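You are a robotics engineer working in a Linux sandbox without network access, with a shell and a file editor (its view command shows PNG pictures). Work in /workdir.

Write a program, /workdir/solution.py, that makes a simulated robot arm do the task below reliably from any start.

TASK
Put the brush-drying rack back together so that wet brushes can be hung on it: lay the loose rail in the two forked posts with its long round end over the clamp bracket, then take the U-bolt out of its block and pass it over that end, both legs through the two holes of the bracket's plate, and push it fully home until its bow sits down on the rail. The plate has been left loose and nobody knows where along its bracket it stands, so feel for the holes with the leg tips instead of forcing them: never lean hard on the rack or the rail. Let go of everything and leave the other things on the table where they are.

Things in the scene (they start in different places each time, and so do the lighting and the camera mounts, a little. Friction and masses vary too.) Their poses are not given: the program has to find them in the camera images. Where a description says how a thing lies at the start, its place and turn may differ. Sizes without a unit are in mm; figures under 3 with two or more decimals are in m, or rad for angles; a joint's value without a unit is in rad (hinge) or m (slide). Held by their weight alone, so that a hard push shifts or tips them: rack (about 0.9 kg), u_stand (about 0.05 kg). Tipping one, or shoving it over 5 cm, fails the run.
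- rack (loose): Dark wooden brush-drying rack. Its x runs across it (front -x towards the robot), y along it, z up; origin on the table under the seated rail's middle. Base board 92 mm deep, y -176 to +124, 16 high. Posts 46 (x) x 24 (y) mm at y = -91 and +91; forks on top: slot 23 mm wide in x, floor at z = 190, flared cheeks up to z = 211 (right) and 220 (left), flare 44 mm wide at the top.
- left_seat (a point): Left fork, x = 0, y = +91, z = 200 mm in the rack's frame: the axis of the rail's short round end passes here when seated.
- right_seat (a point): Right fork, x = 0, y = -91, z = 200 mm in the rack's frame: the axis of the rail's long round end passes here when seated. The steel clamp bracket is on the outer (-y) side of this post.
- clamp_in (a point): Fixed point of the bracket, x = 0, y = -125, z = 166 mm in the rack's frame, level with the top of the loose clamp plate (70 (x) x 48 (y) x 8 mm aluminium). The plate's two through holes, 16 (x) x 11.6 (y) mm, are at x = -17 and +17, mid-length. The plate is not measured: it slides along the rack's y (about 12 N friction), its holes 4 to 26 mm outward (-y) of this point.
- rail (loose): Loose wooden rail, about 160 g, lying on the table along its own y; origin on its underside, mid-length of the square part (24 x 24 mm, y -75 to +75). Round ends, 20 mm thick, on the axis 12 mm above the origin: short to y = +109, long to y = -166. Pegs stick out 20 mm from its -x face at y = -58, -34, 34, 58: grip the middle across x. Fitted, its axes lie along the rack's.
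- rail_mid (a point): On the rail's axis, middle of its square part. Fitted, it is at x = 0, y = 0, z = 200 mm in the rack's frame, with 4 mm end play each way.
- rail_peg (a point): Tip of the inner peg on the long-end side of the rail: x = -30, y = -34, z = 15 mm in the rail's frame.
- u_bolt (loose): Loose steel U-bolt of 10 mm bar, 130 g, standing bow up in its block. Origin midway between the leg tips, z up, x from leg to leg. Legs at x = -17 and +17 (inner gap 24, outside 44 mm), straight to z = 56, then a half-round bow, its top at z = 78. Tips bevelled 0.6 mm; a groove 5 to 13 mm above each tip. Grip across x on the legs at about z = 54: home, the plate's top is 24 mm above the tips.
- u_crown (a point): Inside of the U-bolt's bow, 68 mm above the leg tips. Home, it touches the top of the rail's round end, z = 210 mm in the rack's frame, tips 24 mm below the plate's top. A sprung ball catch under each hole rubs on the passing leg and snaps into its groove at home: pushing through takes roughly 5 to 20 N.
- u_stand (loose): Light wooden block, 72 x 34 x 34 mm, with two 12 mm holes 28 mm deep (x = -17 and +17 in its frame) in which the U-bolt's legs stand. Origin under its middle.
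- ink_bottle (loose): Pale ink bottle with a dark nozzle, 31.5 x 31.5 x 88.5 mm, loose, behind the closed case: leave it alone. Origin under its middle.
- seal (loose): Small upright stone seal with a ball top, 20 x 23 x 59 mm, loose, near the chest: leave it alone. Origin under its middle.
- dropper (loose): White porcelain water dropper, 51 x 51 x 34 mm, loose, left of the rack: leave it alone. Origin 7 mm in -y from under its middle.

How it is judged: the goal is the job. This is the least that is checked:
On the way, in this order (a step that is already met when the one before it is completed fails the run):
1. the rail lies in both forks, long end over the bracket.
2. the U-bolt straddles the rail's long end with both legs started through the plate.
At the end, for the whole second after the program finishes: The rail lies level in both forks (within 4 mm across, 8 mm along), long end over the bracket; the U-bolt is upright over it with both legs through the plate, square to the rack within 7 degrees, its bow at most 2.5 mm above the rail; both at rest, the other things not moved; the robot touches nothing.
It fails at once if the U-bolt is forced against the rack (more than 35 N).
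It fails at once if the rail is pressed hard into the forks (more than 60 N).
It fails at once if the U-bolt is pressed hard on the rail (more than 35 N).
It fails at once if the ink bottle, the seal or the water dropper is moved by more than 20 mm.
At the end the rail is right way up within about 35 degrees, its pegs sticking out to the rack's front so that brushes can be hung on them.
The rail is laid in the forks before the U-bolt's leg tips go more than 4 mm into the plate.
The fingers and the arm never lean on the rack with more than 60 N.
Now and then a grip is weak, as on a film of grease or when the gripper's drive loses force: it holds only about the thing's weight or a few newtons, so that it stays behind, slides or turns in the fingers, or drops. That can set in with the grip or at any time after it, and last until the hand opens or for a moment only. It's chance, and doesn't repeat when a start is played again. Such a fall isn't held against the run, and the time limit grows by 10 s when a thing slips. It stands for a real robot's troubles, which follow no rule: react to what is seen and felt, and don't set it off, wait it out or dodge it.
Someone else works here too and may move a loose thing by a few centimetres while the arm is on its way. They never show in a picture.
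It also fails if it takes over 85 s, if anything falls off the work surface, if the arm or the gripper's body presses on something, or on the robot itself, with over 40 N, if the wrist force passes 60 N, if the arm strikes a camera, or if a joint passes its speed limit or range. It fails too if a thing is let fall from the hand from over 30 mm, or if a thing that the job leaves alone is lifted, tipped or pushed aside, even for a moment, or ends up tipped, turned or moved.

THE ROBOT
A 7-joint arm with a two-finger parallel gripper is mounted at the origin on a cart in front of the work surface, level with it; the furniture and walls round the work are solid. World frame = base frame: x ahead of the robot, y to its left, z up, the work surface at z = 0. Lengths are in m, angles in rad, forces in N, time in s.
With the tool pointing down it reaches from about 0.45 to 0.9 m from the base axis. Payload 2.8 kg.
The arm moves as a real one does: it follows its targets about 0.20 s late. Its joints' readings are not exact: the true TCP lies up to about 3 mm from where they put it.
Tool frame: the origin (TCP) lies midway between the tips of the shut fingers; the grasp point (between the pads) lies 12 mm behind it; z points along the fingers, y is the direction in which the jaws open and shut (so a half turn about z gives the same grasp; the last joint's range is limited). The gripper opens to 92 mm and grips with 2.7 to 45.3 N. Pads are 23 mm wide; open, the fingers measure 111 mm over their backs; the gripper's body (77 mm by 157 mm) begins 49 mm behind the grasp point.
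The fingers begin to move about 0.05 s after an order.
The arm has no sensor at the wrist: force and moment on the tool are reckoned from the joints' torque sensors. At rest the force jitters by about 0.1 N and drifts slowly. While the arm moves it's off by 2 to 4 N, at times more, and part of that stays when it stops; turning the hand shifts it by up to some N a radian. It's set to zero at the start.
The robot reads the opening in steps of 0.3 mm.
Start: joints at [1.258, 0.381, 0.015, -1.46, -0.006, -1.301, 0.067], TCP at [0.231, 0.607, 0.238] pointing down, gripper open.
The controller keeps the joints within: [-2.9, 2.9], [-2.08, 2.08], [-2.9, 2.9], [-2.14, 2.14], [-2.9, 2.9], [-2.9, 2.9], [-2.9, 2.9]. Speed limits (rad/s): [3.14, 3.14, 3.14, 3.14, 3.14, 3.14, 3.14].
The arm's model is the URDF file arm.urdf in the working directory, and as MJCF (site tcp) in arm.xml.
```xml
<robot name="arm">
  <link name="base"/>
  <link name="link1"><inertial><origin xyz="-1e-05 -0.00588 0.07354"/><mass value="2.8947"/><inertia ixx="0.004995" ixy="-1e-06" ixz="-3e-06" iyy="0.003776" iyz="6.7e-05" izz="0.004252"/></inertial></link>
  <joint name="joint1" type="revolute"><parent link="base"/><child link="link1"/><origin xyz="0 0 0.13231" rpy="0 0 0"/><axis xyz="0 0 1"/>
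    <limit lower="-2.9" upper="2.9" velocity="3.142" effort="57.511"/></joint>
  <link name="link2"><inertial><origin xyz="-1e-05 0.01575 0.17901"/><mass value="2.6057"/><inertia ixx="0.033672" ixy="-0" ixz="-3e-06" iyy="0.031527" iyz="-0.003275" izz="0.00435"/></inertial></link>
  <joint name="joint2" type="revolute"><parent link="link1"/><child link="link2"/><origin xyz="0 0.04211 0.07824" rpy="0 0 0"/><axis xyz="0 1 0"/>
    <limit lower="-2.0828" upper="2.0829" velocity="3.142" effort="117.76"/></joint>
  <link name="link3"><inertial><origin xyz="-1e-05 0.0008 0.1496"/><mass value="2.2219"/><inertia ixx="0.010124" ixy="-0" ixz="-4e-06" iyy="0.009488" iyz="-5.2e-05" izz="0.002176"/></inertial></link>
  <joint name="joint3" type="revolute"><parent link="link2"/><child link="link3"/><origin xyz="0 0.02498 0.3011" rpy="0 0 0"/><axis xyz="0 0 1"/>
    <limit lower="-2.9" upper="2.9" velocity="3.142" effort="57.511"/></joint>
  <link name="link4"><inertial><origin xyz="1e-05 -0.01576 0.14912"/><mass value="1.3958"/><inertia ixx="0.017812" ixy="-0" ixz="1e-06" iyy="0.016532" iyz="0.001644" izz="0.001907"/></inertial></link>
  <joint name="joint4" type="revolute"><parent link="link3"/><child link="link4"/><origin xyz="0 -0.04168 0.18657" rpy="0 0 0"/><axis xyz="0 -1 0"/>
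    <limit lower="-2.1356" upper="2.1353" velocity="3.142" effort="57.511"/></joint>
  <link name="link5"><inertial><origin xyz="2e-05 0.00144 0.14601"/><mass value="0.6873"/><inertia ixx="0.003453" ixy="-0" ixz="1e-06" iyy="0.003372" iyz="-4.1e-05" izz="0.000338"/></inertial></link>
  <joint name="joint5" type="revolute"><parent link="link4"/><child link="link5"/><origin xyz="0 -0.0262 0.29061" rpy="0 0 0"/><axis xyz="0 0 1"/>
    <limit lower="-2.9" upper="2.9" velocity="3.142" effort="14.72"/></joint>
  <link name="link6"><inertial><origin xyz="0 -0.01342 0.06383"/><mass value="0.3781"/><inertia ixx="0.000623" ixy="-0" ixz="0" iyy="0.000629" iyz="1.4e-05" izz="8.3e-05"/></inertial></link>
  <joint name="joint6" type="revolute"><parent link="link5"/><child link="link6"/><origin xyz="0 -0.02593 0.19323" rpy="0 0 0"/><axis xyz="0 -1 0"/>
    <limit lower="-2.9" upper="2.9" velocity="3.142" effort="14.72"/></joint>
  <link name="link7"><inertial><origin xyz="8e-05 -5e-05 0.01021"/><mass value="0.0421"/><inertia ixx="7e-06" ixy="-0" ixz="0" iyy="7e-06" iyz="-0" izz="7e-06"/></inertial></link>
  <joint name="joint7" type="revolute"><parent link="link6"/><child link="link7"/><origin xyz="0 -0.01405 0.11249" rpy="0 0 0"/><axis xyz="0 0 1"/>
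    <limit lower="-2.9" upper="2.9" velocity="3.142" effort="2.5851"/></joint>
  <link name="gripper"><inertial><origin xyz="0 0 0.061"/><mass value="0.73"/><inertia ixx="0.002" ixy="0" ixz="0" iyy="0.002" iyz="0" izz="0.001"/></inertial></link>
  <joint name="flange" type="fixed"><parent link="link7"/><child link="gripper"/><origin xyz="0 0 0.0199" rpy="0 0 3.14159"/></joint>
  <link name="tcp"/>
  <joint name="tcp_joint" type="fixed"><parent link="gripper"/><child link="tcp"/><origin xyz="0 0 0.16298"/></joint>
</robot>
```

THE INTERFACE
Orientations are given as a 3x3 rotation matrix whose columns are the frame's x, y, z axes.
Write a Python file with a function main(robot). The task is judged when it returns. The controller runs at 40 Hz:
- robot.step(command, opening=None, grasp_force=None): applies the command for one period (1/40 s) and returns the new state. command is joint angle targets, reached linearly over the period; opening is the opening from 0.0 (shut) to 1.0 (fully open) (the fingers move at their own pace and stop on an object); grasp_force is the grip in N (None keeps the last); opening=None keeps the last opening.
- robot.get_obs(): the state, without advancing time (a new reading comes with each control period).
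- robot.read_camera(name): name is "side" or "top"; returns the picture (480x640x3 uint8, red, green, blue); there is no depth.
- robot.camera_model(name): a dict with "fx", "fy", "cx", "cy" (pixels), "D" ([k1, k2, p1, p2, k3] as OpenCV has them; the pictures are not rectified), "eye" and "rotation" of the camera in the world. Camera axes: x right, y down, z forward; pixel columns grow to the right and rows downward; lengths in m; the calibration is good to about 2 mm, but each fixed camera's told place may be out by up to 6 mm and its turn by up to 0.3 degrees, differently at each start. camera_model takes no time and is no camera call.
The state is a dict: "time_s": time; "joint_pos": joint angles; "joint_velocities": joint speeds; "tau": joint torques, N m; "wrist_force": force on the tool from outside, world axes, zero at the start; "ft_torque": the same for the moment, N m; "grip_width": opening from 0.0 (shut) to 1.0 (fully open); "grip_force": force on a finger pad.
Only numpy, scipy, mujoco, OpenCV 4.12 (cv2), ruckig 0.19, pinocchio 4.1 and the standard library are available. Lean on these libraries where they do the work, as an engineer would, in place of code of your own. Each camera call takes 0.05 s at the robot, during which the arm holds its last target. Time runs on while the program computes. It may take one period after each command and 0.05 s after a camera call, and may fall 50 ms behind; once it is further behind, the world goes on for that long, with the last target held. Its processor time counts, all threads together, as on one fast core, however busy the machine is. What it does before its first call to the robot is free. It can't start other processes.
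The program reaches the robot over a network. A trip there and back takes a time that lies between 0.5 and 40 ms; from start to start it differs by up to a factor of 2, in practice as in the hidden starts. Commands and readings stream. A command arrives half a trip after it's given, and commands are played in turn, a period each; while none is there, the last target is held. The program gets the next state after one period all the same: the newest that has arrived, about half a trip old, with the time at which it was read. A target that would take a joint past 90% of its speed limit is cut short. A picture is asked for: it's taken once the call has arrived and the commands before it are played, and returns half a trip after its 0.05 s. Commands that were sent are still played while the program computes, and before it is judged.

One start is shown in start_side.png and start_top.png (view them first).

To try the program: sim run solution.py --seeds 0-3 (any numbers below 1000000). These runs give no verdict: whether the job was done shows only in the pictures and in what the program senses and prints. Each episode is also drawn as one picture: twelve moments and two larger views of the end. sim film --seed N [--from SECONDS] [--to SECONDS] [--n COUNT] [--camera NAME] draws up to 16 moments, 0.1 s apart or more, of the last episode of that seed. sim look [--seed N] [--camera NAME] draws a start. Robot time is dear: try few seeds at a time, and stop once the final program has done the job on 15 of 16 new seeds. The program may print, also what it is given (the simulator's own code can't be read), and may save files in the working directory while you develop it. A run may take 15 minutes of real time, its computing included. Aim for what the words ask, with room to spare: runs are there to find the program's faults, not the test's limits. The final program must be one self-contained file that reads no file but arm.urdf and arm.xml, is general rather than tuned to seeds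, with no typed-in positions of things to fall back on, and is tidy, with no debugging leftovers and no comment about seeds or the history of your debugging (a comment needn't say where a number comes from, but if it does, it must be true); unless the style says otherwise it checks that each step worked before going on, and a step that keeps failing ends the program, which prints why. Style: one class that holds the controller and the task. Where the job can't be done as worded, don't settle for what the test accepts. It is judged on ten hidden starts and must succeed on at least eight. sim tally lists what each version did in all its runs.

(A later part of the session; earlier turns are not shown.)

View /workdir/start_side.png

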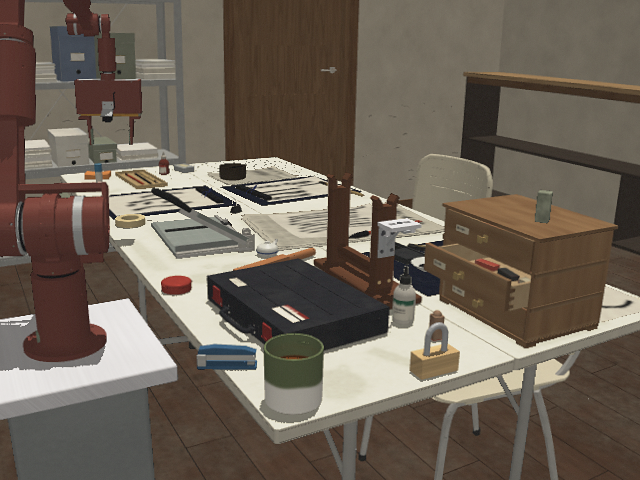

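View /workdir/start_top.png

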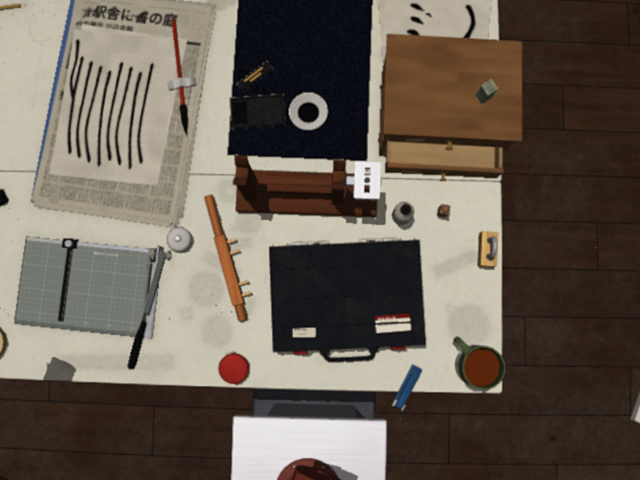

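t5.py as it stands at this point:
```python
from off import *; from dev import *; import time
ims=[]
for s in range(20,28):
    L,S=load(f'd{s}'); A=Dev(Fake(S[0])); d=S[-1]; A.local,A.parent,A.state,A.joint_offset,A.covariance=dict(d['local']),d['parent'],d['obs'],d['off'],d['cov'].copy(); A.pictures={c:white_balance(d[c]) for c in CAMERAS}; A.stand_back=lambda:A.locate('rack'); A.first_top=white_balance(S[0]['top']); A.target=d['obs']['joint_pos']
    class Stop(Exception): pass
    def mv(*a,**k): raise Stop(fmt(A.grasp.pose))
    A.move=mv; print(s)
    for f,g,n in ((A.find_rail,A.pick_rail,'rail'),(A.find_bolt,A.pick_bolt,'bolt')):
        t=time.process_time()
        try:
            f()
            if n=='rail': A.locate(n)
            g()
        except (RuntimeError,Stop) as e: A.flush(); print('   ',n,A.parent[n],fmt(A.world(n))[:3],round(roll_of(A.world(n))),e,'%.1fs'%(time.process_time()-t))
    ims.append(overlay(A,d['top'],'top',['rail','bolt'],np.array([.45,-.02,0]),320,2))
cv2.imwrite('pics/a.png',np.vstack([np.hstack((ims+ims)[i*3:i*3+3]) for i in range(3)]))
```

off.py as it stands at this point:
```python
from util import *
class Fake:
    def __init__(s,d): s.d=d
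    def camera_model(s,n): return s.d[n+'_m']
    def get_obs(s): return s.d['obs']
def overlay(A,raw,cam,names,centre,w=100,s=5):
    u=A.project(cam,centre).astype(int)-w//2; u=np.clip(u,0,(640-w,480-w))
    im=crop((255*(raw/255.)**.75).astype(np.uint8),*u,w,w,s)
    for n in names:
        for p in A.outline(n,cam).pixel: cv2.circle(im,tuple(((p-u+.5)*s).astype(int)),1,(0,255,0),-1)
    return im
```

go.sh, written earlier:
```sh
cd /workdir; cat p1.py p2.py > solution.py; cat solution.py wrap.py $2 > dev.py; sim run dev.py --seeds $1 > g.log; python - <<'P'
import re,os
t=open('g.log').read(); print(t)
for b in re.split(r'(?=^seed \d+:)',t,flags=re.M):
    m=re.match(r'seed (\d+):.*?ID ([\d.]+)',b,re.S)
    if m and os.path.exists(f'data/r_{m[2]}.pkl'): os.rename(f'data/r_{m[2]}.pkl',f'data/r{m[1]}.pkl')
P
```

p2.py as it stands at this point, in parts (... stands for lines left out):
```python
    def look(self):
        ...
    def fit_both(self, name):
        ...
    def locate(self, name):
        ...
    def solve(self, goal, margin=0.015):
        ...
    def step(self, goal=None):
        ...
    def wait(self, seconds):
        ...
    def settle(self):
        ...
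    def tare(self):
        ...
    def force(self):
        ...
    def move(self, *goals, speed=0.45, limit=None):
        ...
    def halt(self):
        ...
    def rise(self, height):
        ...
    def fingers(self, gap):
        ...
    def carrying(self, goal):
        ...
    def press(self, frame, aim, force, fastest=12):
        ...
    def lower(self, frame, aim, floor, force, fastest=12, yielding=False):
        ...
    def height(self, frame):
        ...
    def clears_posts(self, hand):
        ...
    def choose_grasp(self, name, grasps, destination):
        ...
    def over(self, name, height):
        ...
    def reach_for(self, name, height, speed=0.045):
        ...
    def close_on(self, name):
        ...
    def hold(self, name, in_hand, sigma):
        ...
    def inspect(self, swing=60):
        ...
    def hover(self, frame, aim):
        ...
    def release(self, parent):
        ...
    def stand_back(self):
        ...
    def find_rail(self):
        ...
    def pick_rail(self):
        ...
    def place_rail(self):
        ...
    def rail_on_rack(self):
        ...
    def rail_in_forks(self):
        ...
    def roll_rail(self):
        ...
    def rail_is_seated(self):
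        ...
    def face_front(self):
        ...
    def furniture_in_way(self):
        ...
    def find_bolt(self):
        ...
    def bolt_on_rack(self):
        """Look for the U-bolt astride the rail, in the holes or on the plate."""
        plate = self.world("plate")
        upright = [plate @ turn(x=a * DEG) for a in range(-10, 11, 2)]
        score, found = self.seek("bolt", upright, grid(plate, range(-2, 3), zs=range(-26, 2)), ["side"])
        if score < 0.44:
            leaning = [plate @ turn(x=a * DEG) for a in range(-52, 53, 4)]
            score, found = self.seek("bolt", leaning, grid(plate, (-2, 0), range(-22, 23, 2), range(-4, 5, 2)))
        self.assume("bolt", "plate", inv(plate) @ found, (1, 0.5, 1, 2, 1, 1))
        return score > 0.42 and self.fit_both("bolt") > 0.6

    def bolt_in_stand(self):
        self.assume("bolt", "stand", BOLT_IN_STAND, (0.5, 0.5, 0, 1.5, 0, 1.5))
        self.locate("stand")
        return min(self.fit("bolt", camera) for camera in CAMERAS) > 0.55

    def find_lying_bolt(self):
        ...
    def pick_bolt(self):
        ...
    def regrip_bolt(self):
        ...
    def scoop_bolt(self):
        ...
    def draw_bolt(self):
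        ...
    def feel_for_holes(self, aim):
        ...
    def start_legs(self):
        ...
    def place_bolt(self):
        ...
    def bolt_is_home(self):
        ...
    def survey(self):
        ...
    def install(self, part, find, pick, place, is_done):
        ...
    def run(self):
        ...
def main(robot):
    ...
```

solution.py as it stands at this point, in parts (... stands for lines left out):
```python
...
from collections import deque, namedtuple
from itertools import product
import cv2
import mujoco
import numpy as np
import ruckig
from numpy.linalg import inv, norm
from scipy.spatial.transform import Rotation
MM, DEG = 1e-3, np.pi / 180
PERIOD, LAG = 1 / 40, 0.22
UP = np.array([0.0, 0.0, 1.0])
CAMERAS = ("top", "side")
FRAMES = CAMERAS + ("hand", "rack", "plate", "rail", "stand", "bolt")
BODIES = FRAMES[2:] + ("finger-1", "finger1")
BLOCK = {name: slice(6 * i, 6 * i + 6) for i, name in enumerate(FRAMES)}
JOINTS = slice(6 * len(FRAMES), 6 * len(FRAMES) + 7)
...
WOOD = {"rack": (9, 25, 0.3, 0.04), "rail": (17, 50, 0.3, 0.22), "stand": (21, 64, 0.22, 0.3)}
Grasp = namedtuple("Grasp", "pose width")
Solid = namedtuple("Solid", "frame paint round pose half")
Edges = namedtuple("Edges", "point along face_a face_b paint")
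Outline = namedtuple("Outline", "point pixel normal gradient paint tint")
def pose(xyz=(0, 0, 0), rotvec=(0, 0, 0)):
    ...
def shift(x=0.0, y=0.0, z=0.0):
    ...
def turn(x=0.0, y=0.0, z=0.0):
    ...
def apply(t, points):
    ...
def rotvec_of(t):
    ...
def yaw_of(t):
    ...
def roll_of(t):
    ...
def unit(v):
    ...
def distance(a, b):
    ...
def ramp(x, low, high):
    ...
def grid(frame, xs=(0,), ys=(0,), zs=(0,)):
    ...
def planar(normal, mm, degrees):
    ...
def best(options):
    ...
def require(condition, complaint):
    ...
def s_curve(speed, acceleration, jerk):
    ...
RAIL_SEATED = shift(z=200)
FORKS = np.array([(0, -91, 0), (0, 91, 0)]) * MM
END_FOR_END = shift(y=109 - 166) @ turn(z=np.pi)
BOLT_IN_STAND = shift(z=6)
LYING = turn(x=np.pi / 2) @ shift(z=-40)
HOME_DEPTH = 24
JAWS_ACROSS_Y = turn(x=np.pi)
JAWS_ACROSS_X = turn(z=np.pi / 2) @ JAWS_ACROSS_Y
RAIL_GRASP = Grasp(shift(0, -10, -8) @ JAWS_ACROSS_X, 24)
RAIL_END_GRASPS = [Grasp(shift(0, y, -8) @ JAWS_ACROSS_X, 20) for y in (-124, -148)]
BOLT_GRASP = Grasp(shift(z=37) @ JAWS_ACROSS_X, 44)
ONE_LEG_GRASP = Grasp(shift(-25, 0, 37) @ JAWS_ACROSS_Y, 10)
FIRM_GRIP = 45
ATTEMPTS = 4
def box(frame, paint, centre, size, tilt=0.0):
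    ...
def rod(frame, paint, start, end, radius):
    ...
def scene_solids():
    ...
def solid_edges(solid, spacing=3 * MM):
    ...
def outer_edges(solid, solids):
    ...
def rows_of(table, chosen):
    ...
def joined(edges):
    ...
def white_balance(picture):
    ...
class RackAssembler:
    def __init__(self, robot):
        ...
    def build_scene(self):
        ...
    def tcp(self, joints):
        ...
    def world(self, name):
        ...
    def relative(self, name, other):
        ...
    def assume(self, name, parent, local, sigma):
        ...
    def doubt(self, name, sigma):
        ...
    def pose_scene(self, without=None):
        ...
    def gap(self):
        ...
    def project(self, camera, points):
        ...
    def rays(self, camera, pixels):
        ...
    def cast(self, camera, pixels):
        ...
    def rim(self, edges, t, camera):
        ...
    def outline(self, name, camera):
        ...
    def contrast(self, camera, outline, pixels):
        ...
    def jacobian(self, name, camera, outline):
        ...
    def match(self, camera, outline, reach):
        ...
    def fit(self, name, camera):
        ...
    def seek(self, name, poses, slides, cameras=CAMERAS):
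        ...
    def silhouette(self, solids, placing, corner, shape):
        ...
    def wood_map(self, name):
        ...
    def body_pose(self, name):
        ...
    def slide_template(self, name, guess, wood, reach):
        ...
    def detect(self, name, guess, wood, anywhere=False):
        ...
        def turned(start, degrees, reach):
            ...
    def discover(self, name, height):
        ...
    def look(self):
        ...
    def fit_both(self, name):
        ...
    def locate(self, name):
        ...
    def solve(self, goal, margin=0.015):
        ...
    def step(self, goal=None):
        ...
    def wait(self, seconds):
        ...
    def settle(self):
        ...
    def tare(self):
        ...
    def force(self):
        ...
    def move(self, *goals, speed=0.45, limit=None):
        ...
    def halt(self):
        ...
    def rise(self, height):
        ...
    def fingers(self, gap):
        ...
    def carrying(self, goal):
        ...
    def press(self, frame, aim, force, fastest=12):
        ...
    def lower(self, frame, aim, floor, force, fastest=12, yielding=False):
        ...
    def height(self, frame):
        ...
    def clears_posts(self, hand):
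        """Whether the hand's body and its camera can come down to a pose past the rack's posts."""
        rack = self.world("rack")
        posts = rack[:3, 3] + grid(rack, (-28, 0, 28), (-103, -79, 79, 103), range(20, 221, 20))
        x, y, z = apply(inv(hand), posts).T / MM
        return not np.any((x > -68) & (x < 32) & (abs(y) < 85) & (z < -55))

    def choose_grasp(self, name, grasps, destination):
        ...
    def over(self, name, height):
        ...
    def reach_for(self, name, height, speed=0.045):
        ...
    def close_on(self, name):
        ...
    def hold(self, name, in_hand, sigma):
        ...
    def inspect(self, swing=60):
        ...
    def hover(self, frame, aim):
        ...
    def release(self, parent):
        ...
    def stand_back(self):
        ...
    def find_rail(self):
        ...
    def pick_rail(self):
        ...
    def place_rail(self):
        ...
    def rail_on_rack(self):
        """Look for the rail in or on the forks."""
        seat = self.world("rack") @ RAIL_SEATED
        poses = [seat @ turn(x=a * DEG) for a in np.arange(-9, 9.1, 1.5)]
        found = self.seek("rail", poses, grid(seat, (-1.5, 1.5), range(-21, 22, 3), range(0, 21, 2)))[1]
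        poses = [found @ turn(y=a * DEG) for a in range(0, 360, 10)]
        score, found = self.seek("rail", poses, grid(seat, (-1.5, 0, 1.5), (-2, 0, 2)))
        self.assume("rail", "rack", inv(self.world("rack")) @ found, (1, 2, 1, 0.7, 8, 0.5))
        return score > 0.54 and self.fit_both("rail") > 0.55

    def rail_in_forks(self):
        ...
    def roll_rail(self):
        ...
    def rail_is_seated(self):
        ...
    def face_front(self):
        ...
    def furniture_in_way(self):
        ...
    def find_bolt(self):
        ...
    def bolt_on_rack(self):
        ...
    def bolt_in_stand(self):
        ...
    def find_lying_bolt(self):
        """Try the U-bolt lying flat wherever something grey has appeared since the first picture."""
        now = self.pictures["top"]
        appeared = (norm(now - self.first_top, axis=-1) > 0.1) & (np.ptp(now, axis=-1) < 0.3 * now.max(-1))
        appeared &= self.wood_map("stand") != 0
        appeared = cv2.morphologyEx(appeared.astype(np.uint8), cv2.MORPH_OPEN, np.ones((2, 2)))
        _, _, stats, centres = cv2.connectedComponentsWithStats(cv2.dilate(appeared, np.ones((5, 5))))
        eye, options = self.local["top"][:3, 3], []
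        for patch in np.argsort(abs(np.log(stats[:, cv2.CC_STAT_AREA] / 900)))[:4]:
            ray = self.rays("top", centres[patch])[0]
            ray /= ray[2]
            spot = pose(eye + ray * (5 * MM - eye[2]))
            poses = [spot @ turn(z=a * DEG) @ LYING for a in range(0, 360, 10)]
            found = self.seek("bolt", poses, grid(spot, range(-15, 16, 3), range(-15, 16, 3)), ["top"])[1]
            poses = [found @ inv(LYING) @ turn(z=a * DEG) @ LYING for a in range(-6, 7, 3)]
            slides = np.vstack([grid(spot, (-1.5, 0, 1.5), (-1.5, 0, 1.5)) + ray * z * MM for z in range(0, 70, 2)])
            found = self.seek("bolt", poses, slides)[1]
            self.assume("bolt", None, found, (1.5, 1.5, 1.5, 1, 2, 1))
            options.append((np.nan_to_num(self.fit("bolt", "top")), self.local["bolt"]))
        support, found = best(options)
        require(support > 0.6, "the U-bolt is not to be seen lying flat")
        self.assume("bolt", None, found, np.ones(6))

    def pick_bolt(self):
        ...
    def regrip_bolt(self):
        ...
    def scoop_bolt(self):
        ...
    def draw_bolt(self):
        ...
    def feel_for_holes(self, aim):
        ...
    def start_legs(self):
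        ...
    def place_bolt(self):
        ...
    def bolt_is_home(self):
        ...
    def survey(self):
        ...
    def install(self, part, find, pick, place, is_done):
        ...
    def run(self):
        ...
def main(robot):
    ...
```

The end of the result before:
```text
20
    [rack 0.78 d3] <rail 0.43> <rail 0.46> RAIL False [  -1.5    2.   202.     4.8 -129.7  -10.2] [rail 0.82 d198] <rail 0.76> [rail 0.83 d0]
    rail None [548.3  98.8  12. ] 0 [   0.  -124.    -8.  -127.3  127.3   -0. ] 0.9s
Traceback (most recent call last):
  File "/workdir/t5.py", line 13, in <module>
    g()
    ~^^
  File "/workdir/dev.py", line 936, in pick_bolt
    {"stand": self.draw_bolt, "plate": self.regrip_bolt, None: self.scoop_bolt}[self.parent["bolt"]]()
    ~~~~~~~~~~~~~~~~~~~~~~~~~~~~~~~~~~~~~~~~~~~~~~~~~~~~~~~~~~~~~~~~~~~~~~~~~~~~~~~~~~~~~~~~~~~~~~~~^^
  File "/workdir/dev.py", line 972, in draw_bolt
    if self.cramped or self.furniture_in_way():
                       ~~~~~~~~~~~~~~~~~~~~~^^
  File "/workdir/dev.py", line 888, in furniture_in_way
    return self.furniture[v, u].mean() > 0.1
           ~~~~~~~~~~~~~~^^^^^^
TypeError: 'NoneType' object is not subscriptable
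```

```bash
cd /workdir; sed -i 's/A.move=mv;/A.move=mv; A.cramped=True;/' t5.py; OMP_NUM_THREADS=1 python t5.py
```

View /workdir/pics/a.png

```text
20
    [rack 0.78 d3] <rail 0.43> <rail 0.46> RAIL False [  -1.5    2.   202.     4.8 -129.7  -10.2] [rail 0.82 d198] <rail 0.76> [rail 0.83 d0]
    rail None [548.3  98.8  12. ] 0 [   0.  -124.    -8.  -127.3  127.3   -0. ] 0.9s
    [rack 0.78 d3] <bolt 0.19> <bolt 0.24> BOLT False [-2. 18. -4. -4.  0.  0.] [stand 0.64 d0]
    bolt stand [ 491.1 -284.4    6. ] 0 [-25.   0.  37. 180.   0.   0.] 0.4s
21
    [rack 0.76 d0] <rail 0.45> <rail 0.47> RAIL False [ -3.  -10.  200.    7.5 -10.   -0.7] [rail 0.72 d332] <rail 0.68> [rail 0.78 d0]
    rail None [443.6 287.9  12. ] 180 [  0. -10.   8.   0.   0. -90.] 0.9s
    [rack 0.76 d0] <bolt 0.26> <bolt 0.21> BOLT False [ -2.  20.  -4. -52.  -0.   0.] [stand 0.69 d7]
    bolt stand [ 517.2 -287.3    6. ] 0 [-25.   0.  37. 180.   0.   0.] 0.4s
22
    [rack 0.74 d2] <rail 0.53> <rail 0.56> rai/t50 rai/s41 RAIL False [  -0.9   -2.9  199.2   -0.4 -179.5    0.3] [rail 0.77 d279] <rail 0.55> [rail 0.77 d3]
    rail None [599.3 149.7  12. ] 180 [  0.  -10.    5.2  12.6  12.6 -89.4] 1.1s
    [rack 0.74 d2] <bolt 0.19> <bolt 0.23> BOLT False [ -2. -18.  -4.  -4.  -0.   0.] [stand 0.90 d2] bol/t54 bol/s11 <bolt 0.56> <bolt 0.50> bol/t32 <bolt 0.49> <bolt 0.61> bol/t38 <bolt 0.56> <bolt 0.55> bol/t31 <bolt 0.39> <bolt 0.50> bol/t38
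    bolt None [426.5 684.5  43. ] 0 the U-bolt is not to be seen lying flat 1.1s
23
    [rack 0.78 d0] <rail 0.46> <rail 0.51> RAIL False [   1.5   -6.   210.    -0.  -110.     0. ] [rail 0.80 d275] <rail 0.62> [rail 0.86 d2]
    rail None [565.4 165.3  12. ] 90 [  8.  -10.   -0.   69.3  69.3  69.3] 0.9s
    [rack 0.78 d0] <bolt 0.18> <bolt 0.22> BOLT False [-2. 22. -4.  4. -0. -0.] [stand 0.73 d2]
    bolt stand [ 395.6 -346.7    6. ] 0 [-25.   0.  37. 180.   0.   0.] 0.4s
24
    [rack 0.75 d2] <rail 0.51> <rail 0.52> RAIL False [  -1.5   -5.   210.     2.7 -119.9   -4.7] [rail 0.86 d239] <rail 0.75> [rail 0.87 d0]
    rail None [486.9 185.5  12. ] 0 [  0.  -10.   -8.  127.3 127.3   0. ] 1.0s
    [rack 0.75 d2] <bolt 0.16> <bolt 0.24> BOLT False [  0.  20.  -4. -12.   0.  -0.] [stand 0.71 d3]
    bolt stand [ 468.9 -350.8    6. ] 0 [-25.   0.  37. 180.   0.   0.] 0.4s
25
    [rack 0.80 d0] <rail 0.46> <rail 0.50> RAIL False [  -1.5   -8.   208.     0.  -120.     0. ] [rail 0.88 d249] <rail 0.73> [rail 0.88 d0]
    rail None [526.  174.7  12. ] 0 [   0.   -10.    -8.  -127.3  127.3   -0. ] 0.9s
    [rack 0.81 d0] <bolt 0.17> <bolt 0.21> BOLT False [  0.  22.  -4. -52.  -0.  -0.] [stand 0.90 d2] bol/s19 <bolt 0.52> <bolt 0.49> bol/t53 <bolt 0.50> <bolt 0.49> bol/t19 <bolt 0.36> <bolt 0.43> bol/t24 <bolt 0.67> <bolt 0.53> bol/t36
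    bolt None [   5.4 -100.7   27. ] 0 the U-bolt is not to be seen lying flat 1.0s
26
    [rack 0.75 d0] <rail 0.51> <rail 0.53> RAIL False [ -3.   -7.  202.   -0.  180.   -2.4] [rail 0.83 d272] <rail 0.67> [rail 0.84 d0]
    rail None [502.9 182.1  12. ] 0 [  0.  -10.   -8.  127.3 127.3   0. ] 0.9s
    [rack 0.75 d0] <bolt 0.26> <bolt 0.27> BOLT False [  0.  22.  -4. -52.  -0.  -0.] [stand 0.89 d2] bol/t34 bol/s10 <bolt 0.52> <bolt 0.63> bol/t34 <bolt 0.82> <bolt 0.85> <bolt 0.41> <bolt 0.41> bol/t23 <bolt 0.40> <bolt 0.53> bol/t30
    bolt None [390.4 -71.1  56.9] -161 [   0.     3.6   43.   100.8 -100.8   41.8] 1.1s
27
    [rack 0.80 d3] <rail 0.44> <rail 0.45> RAIL False [ -3.    0.  206.    7.5 -10.   -0.7] [rail 0.75 d174] <rail 0.61> [rail 0.81 d0]
    rail None [530.8  18.6  12. ] 90 [  8.  -10.   -0.  -69.3  69.3 -69.3] 0.9s
    [rack 0.80 d3] <bolt 0.26> <bolt 0.21> BOLT False [  0.  20.  -4. -52.   0.  -0.] [stand 0.75 d7]
    bolt stand [ 445.2 -274.5    6. ] 0 [-25.   0.  37. 180.   0.   0.] 0.4s
```

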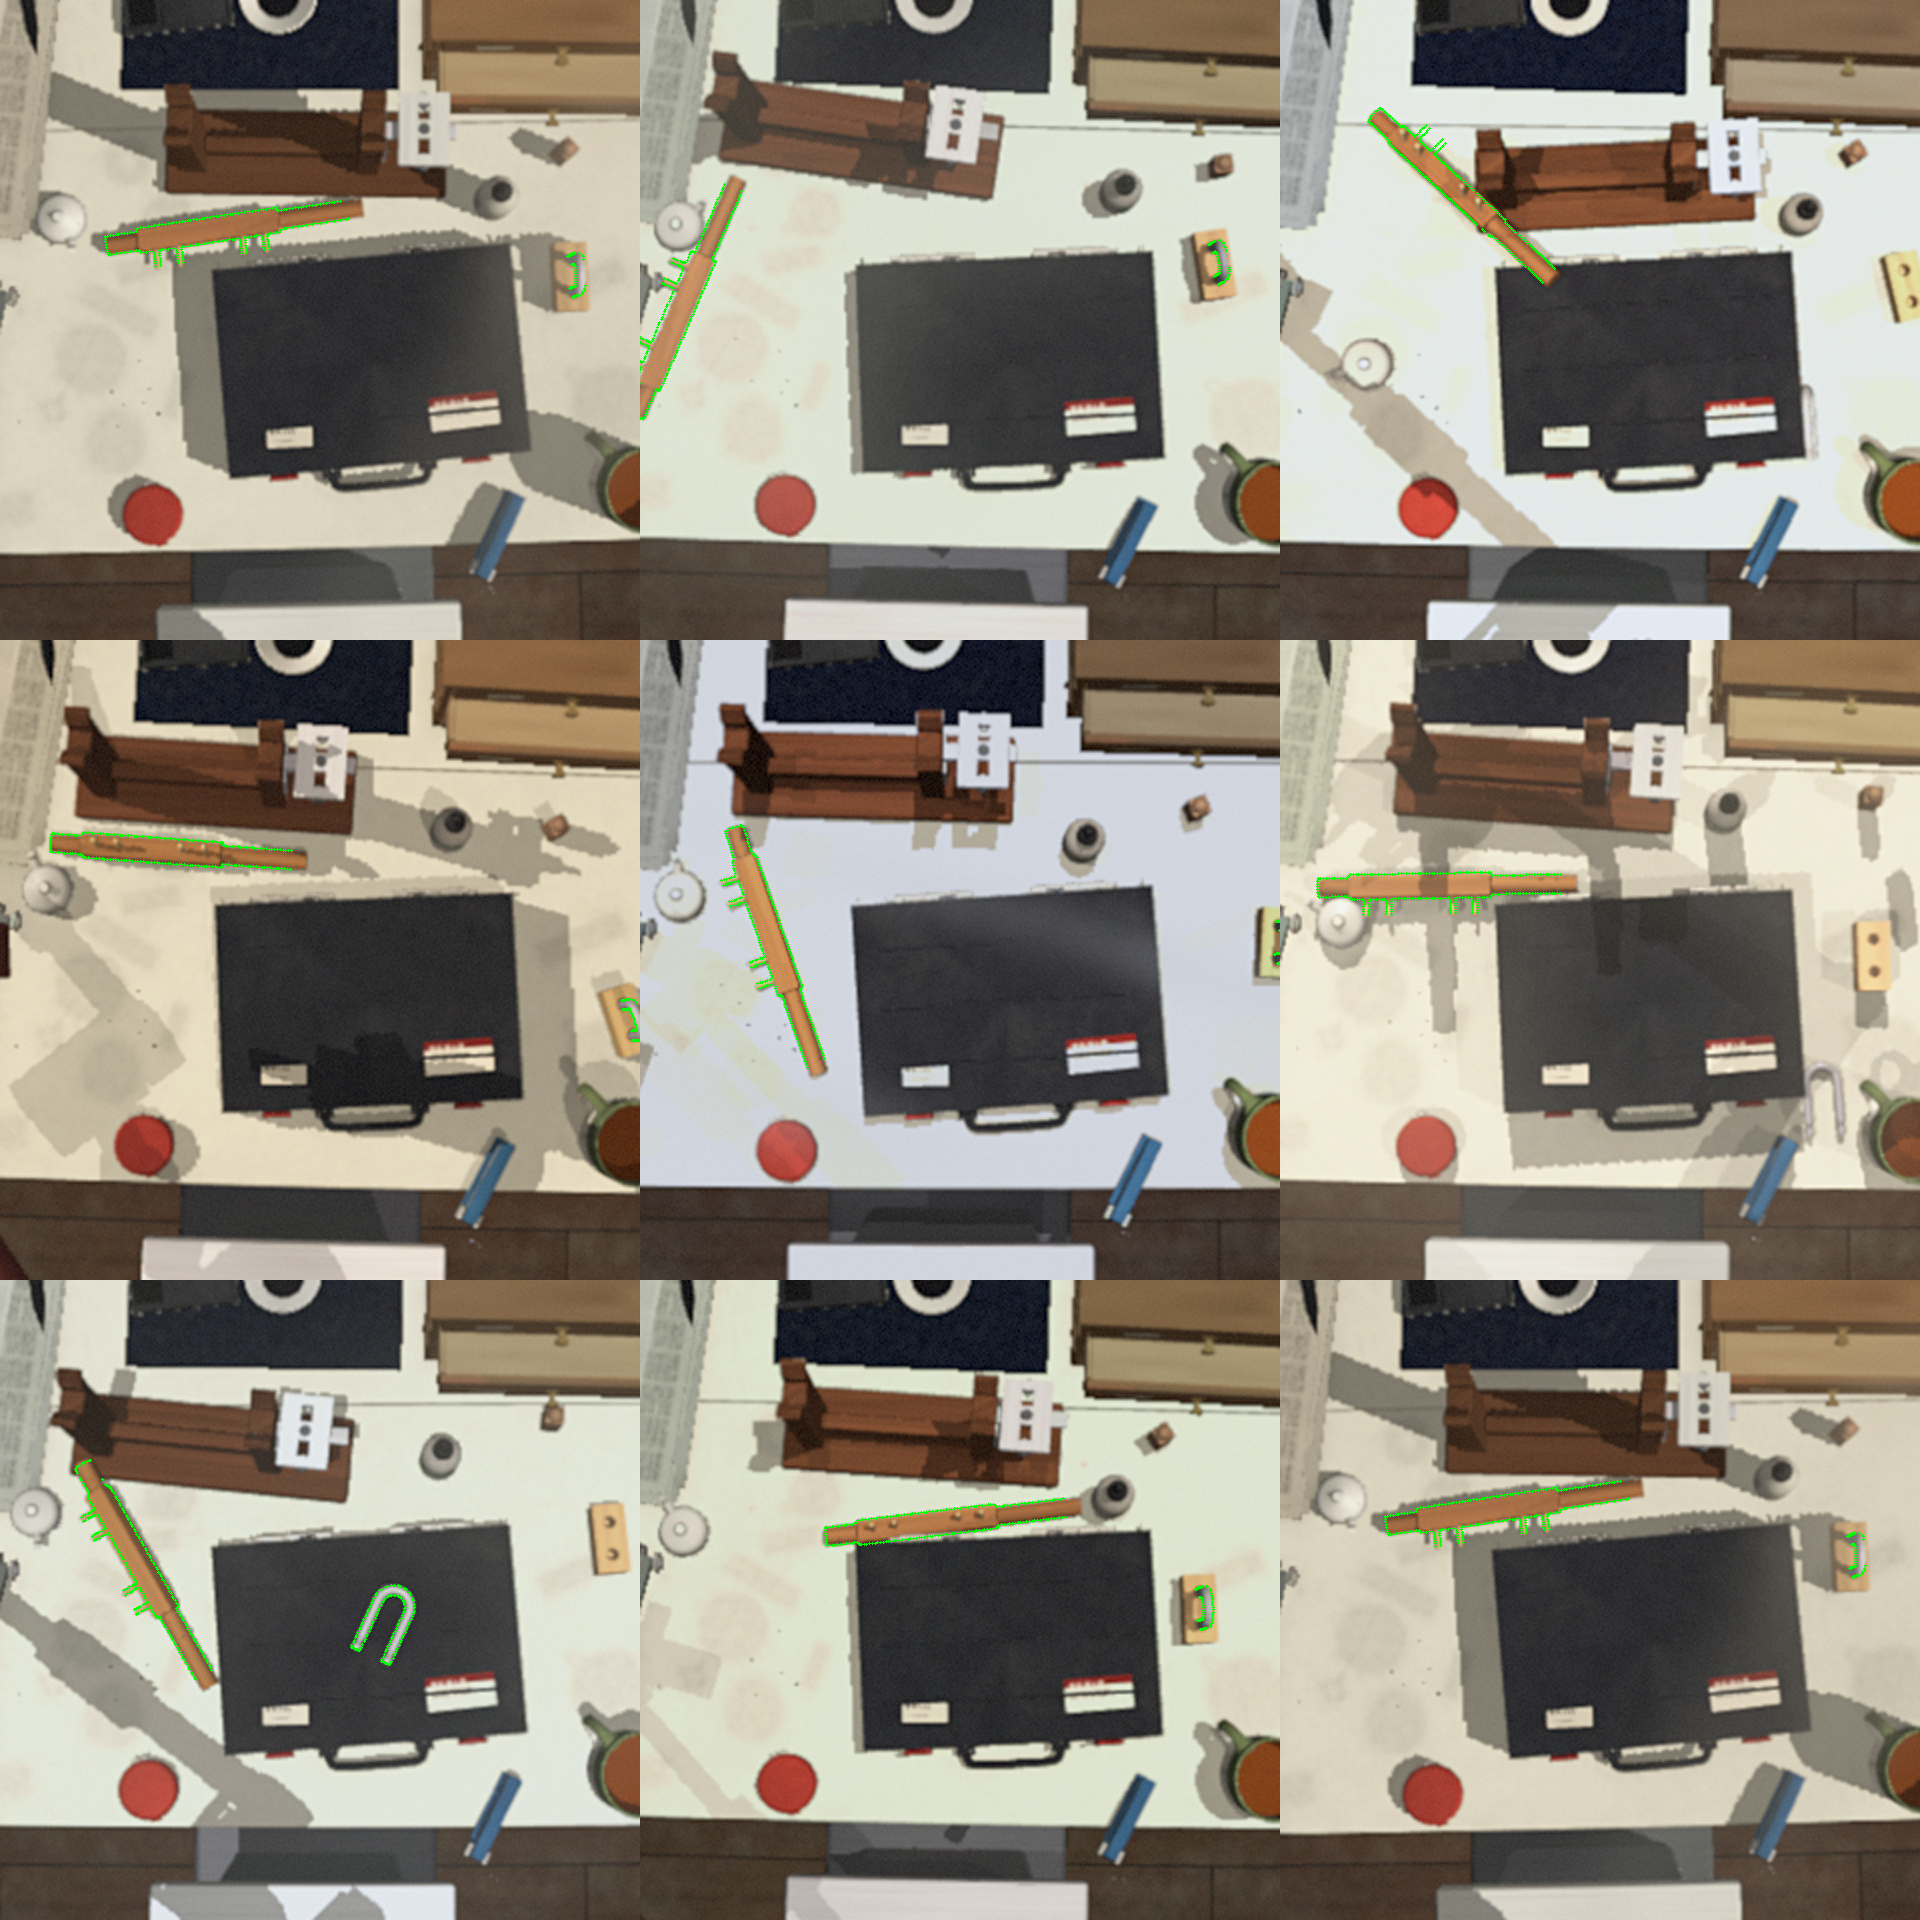

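```bash
cd /workdir; python - <<'E'
s=open('p2.py').read()
s=s.replace("range(20, 221, 20)","range(-200, 221, 20)")
s=s.replace('''        score, found = self.seek("rail", poses, grid(seat, (-1.5, 0, 1.5), (-2, 0, 2)))''','''        found = self.seek("rail", poses, grid(seat, (-1.5, 0, 1.5), (-2, 0, 2)))[1]''')
s=s.replace('''return score > 0.54 and self.fit_both("rail") > 0.55''','''return np.nanmean([self.fit("rail", camera) for camera in CAMERAS]) > 0.57''')
s=s.replace('''        now = self.pictures["top"]
        appeared = (norm(now - self.first_top, axis=-1) > 0.1) &''','''        now, first = (cv2.blur(picture, (3, 3)) for picture in (self.pictures["top"], self.first_top))
        appeared = (norm(now - first, axis=-1) > 0.07) &''').replace("/ 900)))[:4]","/ 1100)))[:6]")
open('p2.py','w').write(s)
E
cat p1.py p2.py > solution.py; cat solution.py wrap.py > dev.py; OMP_NUM_THREADS=1 python t5.py | grep -E 'bolt None|RAIL' | cut -c1-120; bash go.sh 15; bash go.sh 3
```

```text
    [rack 0.78 d3] <rail 0.43> <rail 0.46> rai/t40 rai/s33 RAIL False [  -1.5    2.   202.     4.8 -129.7  -10.2] [rail 
    [rack 0.76 d0] <rail 0.45> <rail 0.47> rai/t32 rai/s26 RAIL False [ -3.  -10.  200.    7.5 -10.   -0.7] [rail 0.72 d
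    [rack 0.74 d2] <rail 0.53> <rail 0.56> rai/t50 rai/s41 RAIL False [  -0.9   -2.9  199.2   -0.4 -179.5    0.3] [rail 
    bolt None [64.6 -0.1 37. ] 0 the U-bolt is not to be seen lying flat 1.2s
    [rack 0.78 d0] <rail 0.46> <rail 0.51> rai/t47 rai/s21 RAIL False [  -6.8   -5.5  207.2   -0.4 -101.2   -0.6] [rail 
    [rack 0.75 d2] <rail 0.51> <rail 0.52> rai/s30 RAIL False [  -4.2   -4.6  210.1    2.6 -134.2   -4.9] [rail 0.87 d23
    [rack 0.80 d0] <rail 0.46> <rail 0.50> rai/t39 rai/s25 RAIL False [  -1.5   -8.   208.     0.  -120.     0. ] [rail 
    bolt None [ 484.5 -291.6    5. ] 0 the U-bolt is not to be seen lying flat 1.3s
    [rack 0.75 d0] <rail 0.51> <rail 0.53> rai/t38 rai/s46 RAIL False [  -4.2   -5.9  199.5   -0.4 -161.2    2.1] [rail 
    bolt None [390.2 -71.4  56.9] -45 [   0.     3.6   43.   100.8 -100.8   41.8] 1.3s
    [rack 0.80 d3] <rail 0.44> <rail 0.45> rai/t31 rai/s11 RAIL False [ -3.    0.  206.    7.5 -10.   -0.7] [rail 0.75 d
seed 15: ran (41.22 s, 3.43 s of it while the program computed)
  {'wrist_N': 2.8, 'joint_speed': 0.55}
        0 t0.2 [rack 0.73 d316] [rack 0.73 d0] [rail 0.82 d249] [rail 0.82 d0] [stand 0.75 d367] [stand 0.75 d0]
        1 t3.4 [rail 0.83 d0]
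        2 t5.3 [rail 0.38 d0]
        3 t11.4 [rack 0.42 d2] <rail 0.61> <rail 0.61>
    release rail [  0.2  -0.1 199.9  -0.   -0.1  -0. ] [-0.66  0.2   4.26]
        4 t17.7 [rack 0.52 d3] <rail 0.63> <rail 0.65> RAIL True [ -2.   -0.6 200.   -0.2  -8.8   0. ]
        5 t20.9 han/t52 [stand 0.36 d7] sta/t20
        6 t22.9
        7 t29.3 [rack 0.45 d3] <bolt 0.58> <bolt 0.57>
        8 t32.4 <bolt 0.45> <bolt 0.45> low-5:1@[ 0.  -5.1]
        9 t34.6 <bolt 0.41> <bolt 0.41> low-20:1@[ -0.1 -20.7] low-26:0@[  0.  -22.9]
    release bolt [ -0.6   0.  -22.9  -0.   -0.    0. ] [-0.66  0.05  3.7 ]
    The rail is seated and the U-bolt is home.
        10 t39.4 [rack 0.45 d3] <bolt 0.45> BOLT True [ -2.1   0.  -23.    0.1  -0.1   0.1] <rail 0.60> <rail 0.60> RAIL True [ -2.2  -0.5 200.3  -0.1  -9.2  -0.1]
    ID 0.36112 
/workdir/pics/film_49_15.png
1 run

seed 3: ran (40.83 s, 3.38 s of it while the program computed)
  {'wrist_N': 2.62, 'joint_speed': 0.55}; upsets: ['rail was moved 25 mm at 2.0 s']
        0 t0.1 [rack 0.76 d281] [rack 0.76 d0] [rail 0.82 d235] [rail 0.82 d0] [stand 0.71 d369] [stand 0.71 d0]
        1 t3.4 [rail 0.69 d25]
        2 t5.1 [rail 0.21 d0]
        3 t11.7 [rack 0.45 d3] pla/t56 <rail 0.64> <rail 0.64>
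    release rail [  0.2   0.1 200.4  -0.   -0.1  -0.1] [ 0.23 -1.    4.04]
        4 t17.7 [rack 0.53 d3] <rail 0.64> <rail 0.67> RAIL True [ -2.5  -0.2 200.2  -0.3  -8.   -0.1]
        5 t20.9 [stand 0.50 d2]
        6 t22.6
        7 t29.0 [rack 0.47 d3] <bolt 0.51> <bolt 0.51>
        8 t32.0 <bolt 0.42> <bolt 0.41> low-5:1@[ 0.1 -5.1]
        9 t34.1 <bolt 0.41> <bolt 0.41> low-20:1@[  0.1 -20.6] low-26:0@[ -0.4 -24. ]
    release bolt [ -1.   -0.4 -24.   -0.    0.   -0.1] [-0.15  0.75  3.57]
    The rail is seated and the U-bolt is home.
        10 t38.9 [rack 0.47 d2] <bolt 0.47> BOLT True [ -2.2  -0.1 -23.1   0.5  -0.5  -0.1] <rail 0.63> <rail 0.64> RAIL True [ -2.7  -0.2 200.5  -0.2  -9.4  -0.3]
    ID 0.38253 
/workdir/pics/film_50_3.png
1 run
```

```bash
cd /workdir; python - <<'E'
s=open('p2.py').read()
a=s.index('        upright = [plate @'); b=s.index('    def bolt_in_stand')
s=s[:a]+'''        in_holes = range(-10, 11, 2), grid(plate, range(-2, 3), zs=range(-26, 2))
        on_plate = range(-52, 53, 4), grid(plate, (-2, 0), range(-22, 23, 2), range(-4, 5, 2))
        for leans, slides in (in_holes, on_plate):
            score, found = self.seek("bolt", [plate @ turn(x=a * DEG) for a in leans], slides, ["side"])
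            self.assume("bolt", "plate", inv(plate) @ found, (1, 0.5, 1, 2, 1, 1))
            if score > 0.37 and self.fit_both("bolt") > 0.6:
                return True
        return False

'''+s[b:]
open('p2.py','w').write(s)
E
bash go.sh 28-39 > o.log; cat > sh.sh <<'E'
grep -E 'seed|wrist|low|SLIP|release bolt|seated|Giving| s: |WEAK|Error|BOLT|False|drop|inj' o.log | sed -E 's/\[rack [^]]*\] //; s/  +/ /g' | cut -c1-260
E
bash sh.sh; python - <<'E'
from off import *; from solution import *
L,S=load('d25'); n,f=[cv2.blur(white_balance(S[i]['top']),(3,3)) for i in (-1,0)]
cv2.imwrite('pics/a.png',np.hstack([crop(S[-1]['top'],390,310,80,80,6),crop(np.clip(abs(n-f)*1000,0,255).astype(np.uint8),390,310,80,80,6),np.repeat((norm(n-f,axis=-1)>.07)[...,None]*255,3,2).astype(np.uint8)]))
E
```

View /workdir/pics/a.png

```text
seed 28: ran (41.46 s, 3.48 s of it while the program computed)
 {'wrist_N': 3.81, 'joint_speed': 0.38}
 8 t31.9 <bolt 0.44> <bolt 0.44> low-5:1@[-0.1 -5.1]
 9 t34.0 <bolt 0.45> <bolt 0.45> low-20:1@[ -0.4 -20.6] low-26:0@[ -1.3 -25.2]
 release bolt [ -0.8 -1.3 -25.2 -0. -0. -0.1] [-0.26 0.4 3.85]
 The rail is seated and the U-bolt is home.
 10 t39.5 <bolt 0.48> BOLT True [ -1.9 -0.1 -22.9 -0.2 -0.4 -0.2] <rail 0.66> <rail 0.69> RAIL True [ -2.4 -0.4 200.5 -0.1 -9.7 -0.3]
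seed 29: ran (40.54 s, 3.45 s of it while the program computed)
 {'wrist_N': 3.5, 'joint_speed': 0.57}
 8 t31.2 <bolt 0.57> <bolt 0.57> low-5:1@[-0.1 -5. ]
 9 t33.6 <bolt 0.52> <bolt 0.51> low-20:1@[ -0.4 -20.6] low-26:0@[ -0.9 -24.7]
 release bolt [ -0.9 -0.9 -24.7 0. -0. -0.1] [0.68 0.07 3.81]
 The rail is seated and the U-bolt is home.
 10 t38.5 <bolt 0.52> BOLT True [ -1.9 -0.1 -23. 0.3 -0.4 -0.4] <rail 0.69> <rail 0.72> RAIL True [ -2. -0.2 200.4 -0.1 -11.5 -0. ]
seed 30: ran (44.53 s, 4.22 s of it while the program computed)
 {'wrist_N': 2.97, 'joint_speed': 0.61}
 3 t11.1 <rail 0.55> <rail 0.65> SLIP [-0.1 0.5 -3.1 4.9 0.1 -0.3]
 8 t30.4 <bolt 0.38> <bolt 0.57> SLIP [-0. -1. -5.7 -0.9 0. -0. ]
 10 t34.9 <bolt 0.48> <bolt 0.49> low-5:1@[-0.1 -5. ]
 11 t37.2 <bolt 0.49> <bolt 0.50> low-20:1@[ 0. -20.6] low-26:0@[ -0.8 -25.4]
 release bolt [ -1.4 -0.8 -25.4 -0. -0. -0.1] [ 0.79 -0.7 3.61]
 The rail is seated and the U-bolt is home.
 12 t42.6 <bolt 0.51> BOLT True [ -1.1 -0.1 -23.1 -1.8 -0.4 -0.4] <rail 0.65> <rail 0.68> RAIL True [ -2.6 0.1 200.2 -0.3 -10.1 -0.2]
 ID 0.34758 ('WEAK', (9.4, 20.8), (9.5, 13.2), (29.2, 9.5))
seed 31: ran (42.82 s, 4.28 s of it while the program computed)
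 {'wrist_N': 8.89, 'joint_speed': 0.56}; upsets: ['rail was moved 18 mm at 2.0 s']
 3 t11.5 <rail 0.45> <rail 0.65> SLIP [-0.1 2.7 -1.5 11.4 0. -0.2]
 9 t33.9 han/t58 <bolt 0.43> <bolt 0.43> low-5:1@[-0.1 -5. ]
 10 t36.2 han/t54 <bolt 0.44> <bolt 0.43> low-20:1@[ -0.6 -20.6] low-26:0@[ -0.7 -23.1]
 release bolt [ -1.4 -0.7 -23.1 -0. 0. -0. ] [-0.98 -0.77 3.65]
 The rail is seated and the U-bolt is home.
 11 t40.7 <bolt 0.46> BOLT True [ -2.3 -0. -22.9 0.8 -0.3 0.2] <rail 0.64> <rail 0.66> RAIL True [ -2.6 -0.2 200.4 -0.1 -10.6 -0.1]
seed 32: ran (59.73 s, 5.42 s of it while the program computed)
 {'wrist_N': 5.23, 'joint_speed': 0.6}
 14.2 s: the rail did not go down into the forks
 4 t15.4 pla/t52 <rail 0.57> <rail 0.64> SLIP [-0.1 0.9 -4.9 2.5 0.1 -0.1]
 32.1 s: the bolt slipped out of the fingers
 9 t36.2 pla/t45 <bolt 0.22> <bolt 0.26> BOLT False [ 0. 10. -4. -52. -0. 0.] [stand 0.75 d3]
 13 t50.6 <bolt 0.38> <bolt 0.38> low-5:1@[-0.3 -5.1]
 14 t52.7 <bolt 0.36> <bolt 0.36> low-20:1@[ -0.6 -20.7] low-26:0@[ -1.3 -24.2]
 release bolt [ -0.6 -1.3 -24.2 -0. -0. -0.1] [-1.32 -0.73 3.86]
 The rail is seated and the U-bolt is home.
 15 t57.9 <bolt 0.44> BOLT True [ -2.1 -0. -22.8 0.1 -0.3 0.2] <rail 0.62> <rail 0.65> RAIL True [ -2.7 -0.1 200.6 0. -10.4 -0.2]
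 ID 0.37514 ('WEAK', (12.6, 21.2), (33.5, 0.0), (36.0, 0.0))
seed 33: ran (40.51 s, 3.5 s of it while the program computed)
 {'wrist_N': 2.75, 'joint_speed': 0.39}; upsets: ['rail was moved 18 mm at 2.2 s']
 8 t31.7 han/t26 <bolt 0.42> <bolt 0.43> low-5:1@[-0.3 -5.1]
 9 t34.0 han/t27 <bolt 0.45> <bolt 0.45> low-20:1@[ -0.7 -20.6] low-26:0@[ -0.7 -23.1]
 release bolt [ -1.1 -0.7 -23.1 0. 0. -0.1] [-0.08 -1.37 3.7 ]
 The rail is seated and the U-bolt is home.
 10 t38.6 <bolt 0.48> BOLT True [ -1. -0. -23.1 0.2 -0. -0.2] <rail 0.62> <rail 0.63> RAIL True [ -1.5 0.2 200.2 0. -7.6 0.2]
seed 34: ran (41.07 s, 3.71 s of it while the program computed)
 {'wrist_N': 3.57, 'joint_speed': 0.41}
 8 t31.8 <bolt 0.41> <bolt 0.42> bol/s59 low-5:1@[-0.6 -5. ]
 9 t33.9 <bolt 0.43> <bolt 0.43> bol/s57 low-20:1@[ -0.5 -20.6] low-26:0@[ -1. -25.4]
 release bolt [ -0.5 -1. -25.4 -0. -0. -0.1] [-0.08 -0.59 3.65]
 The rail is seated and the U-bolt is home.
 10 t39.2 <bolt 0.44> BOLT True [ -2.3 -0. -21.9 0.5 -0.3 -0.1] <rail 0.68> <rail 0.69> RAIL True [ -1.1 -0.2 201. 0.2 -9.6 -0. ]
seed 35: ran (40.87 s, 3.48 s of it while the program computed)
 {'wrist_N': 2.67, 'joint_speed': 0.41}; upsets: ['rail was moved 22 mm at 2.2 s']
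 8 t31.9 <bolt 0.46> <bolt 0.46> low-5:1@[ 0. -5.]
 9 t34.3 han/t58 <bolt 0.48> <bolt 0.47> low-20:1@[ -0.1 -20.8] low-26:0@[ -0.1 -23. ]
 release bolt [ -0.7 -0.1 -23. 0. -0. 0. ] [-0.75 1.27 3.67]
 The rail is seated and the U-bolt is home.
 10 t38.9 <bolt 0.48> BOLT True [ -1.1 0. -22.9 1.7 -0.1 0. ] <rail 0.66> <rail 0.67> RAIL True [ -1.5 0.2 200.7 -0.1 -5.7 0.1]
seed 36: ran (40.66 s, 3.42 s of it while the program computed)
 {'wrist_N': 3.49, 'joint_speed': 0.57}
 8 t31.9 <bolt 0.48> <bolt 0.49> low-5:1@[-0.2 -5.1]
 9 t34.1 <bolt 0.48> <bolt 0.48> low-20:1@[ -0.1 -20.7] low-26:0@[ -0.1 -23.2]
 release bolt [ -0.9 -0.1 -23.2 0. -0. -0. ] [1.38 0.33 3.59]
 The rail is seated and the U-bolt is home.
 10 t38.8 pla/s58 <bolt 0.47> BOLT True [ -2.2 -0. -22.9 -0.2 -0.4 0.1] <rail 0.65> <rail 0.69> RAIL True [ -2.3 0.1 200.3 -0.1 -10.8 -0.3]
seed 37: ran (39.61 s, 2.96 s of it while the program computed)
 {'wrist_N': 2.76, 'joint_speed': 0.55}
 8 t31.0 <bolt 0.46> <bolt 0.46> low-5:1@[-0.3 -5. ]
 9 t33.0 <bolt 0.44> <bolt 0.44> low-20:1@[ -0.3 -20.5] low-26:0@[ -0.5 -23. ]
 release bolt [ -0.6 -0.5 -23. -0. -0. -0. ] [-2.75 -1.92 3.64]
 The rail is seated and the U-bolt is home.
 10 t37.5 <bolt 0.49> BOLT True [ -1.9 -0.1 -22.8 0.1 -0.2 0.2] <rail 0.66> <rail 0.67> RAIL True [ -2.1 -0.2 200.4 -0.2 -10.5 -0.2]
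seed 38: ran (41.0 s, 3.17 s of it while the program computed)
 {'wrist_N': 3.71, 'joint_speed': 0.59}; upsets: ['rail was moved 34 mm at 1.9 s']
 8 t32.4 <bolt 0.42> <bolt 0.41> low-5:1@[ 0. -5.]
 9 t34.3 <bolt 0.43> <bolt 0.42> low-20:1@[ -0.8 -20.6] low-26:0@[ -1.5 -24.2]
 release bolt [ -0.9 -1.5 -24.2 -0. -0. -0. ] [0.46 0.5 3.76]
 The rail is seated and the U-bolt is home.
 10 t39.2 <bolt 0.45> BOLT True [ -0.3 0. -23.4 -1.3 -0.1 -0.2] <rail 0.68> <rail 0.70> RAIL True [ -2.9 0. 200.9 -0.1 -7.1 -0.2]
seed 39: ran (41.18 s, 3.54 s of it while the program computed)
 {'wrist_N': 3.12, 'joint_speed': 0.57}
 8 t32.0 <bolt 0.42> <bolt 0.42> bol/s59 low-5:1@[-0.4 -5.1]
 9 t34.3 <bolt 0.39> <bolt 0.39> low-20:1@[ -0.8 -20.6] low-26:0@[ -1.1 -24.4]
 release bolt [ -1.3 -1.1 -24.4 -0. -0. -0.1] [-2.09 -0.73 3.66]
 The rail is seated and the U-bolt is home.
 10 t39.2 <bolt 0.45> BOLT True [ -1.2 -0. -23.6 -1.3 -0.1 -0. ] <rail 0.69> <rail 0.70> RAIL True [ -1.8 -0.2 200.8 0.3 -10.6 -0.1]
```

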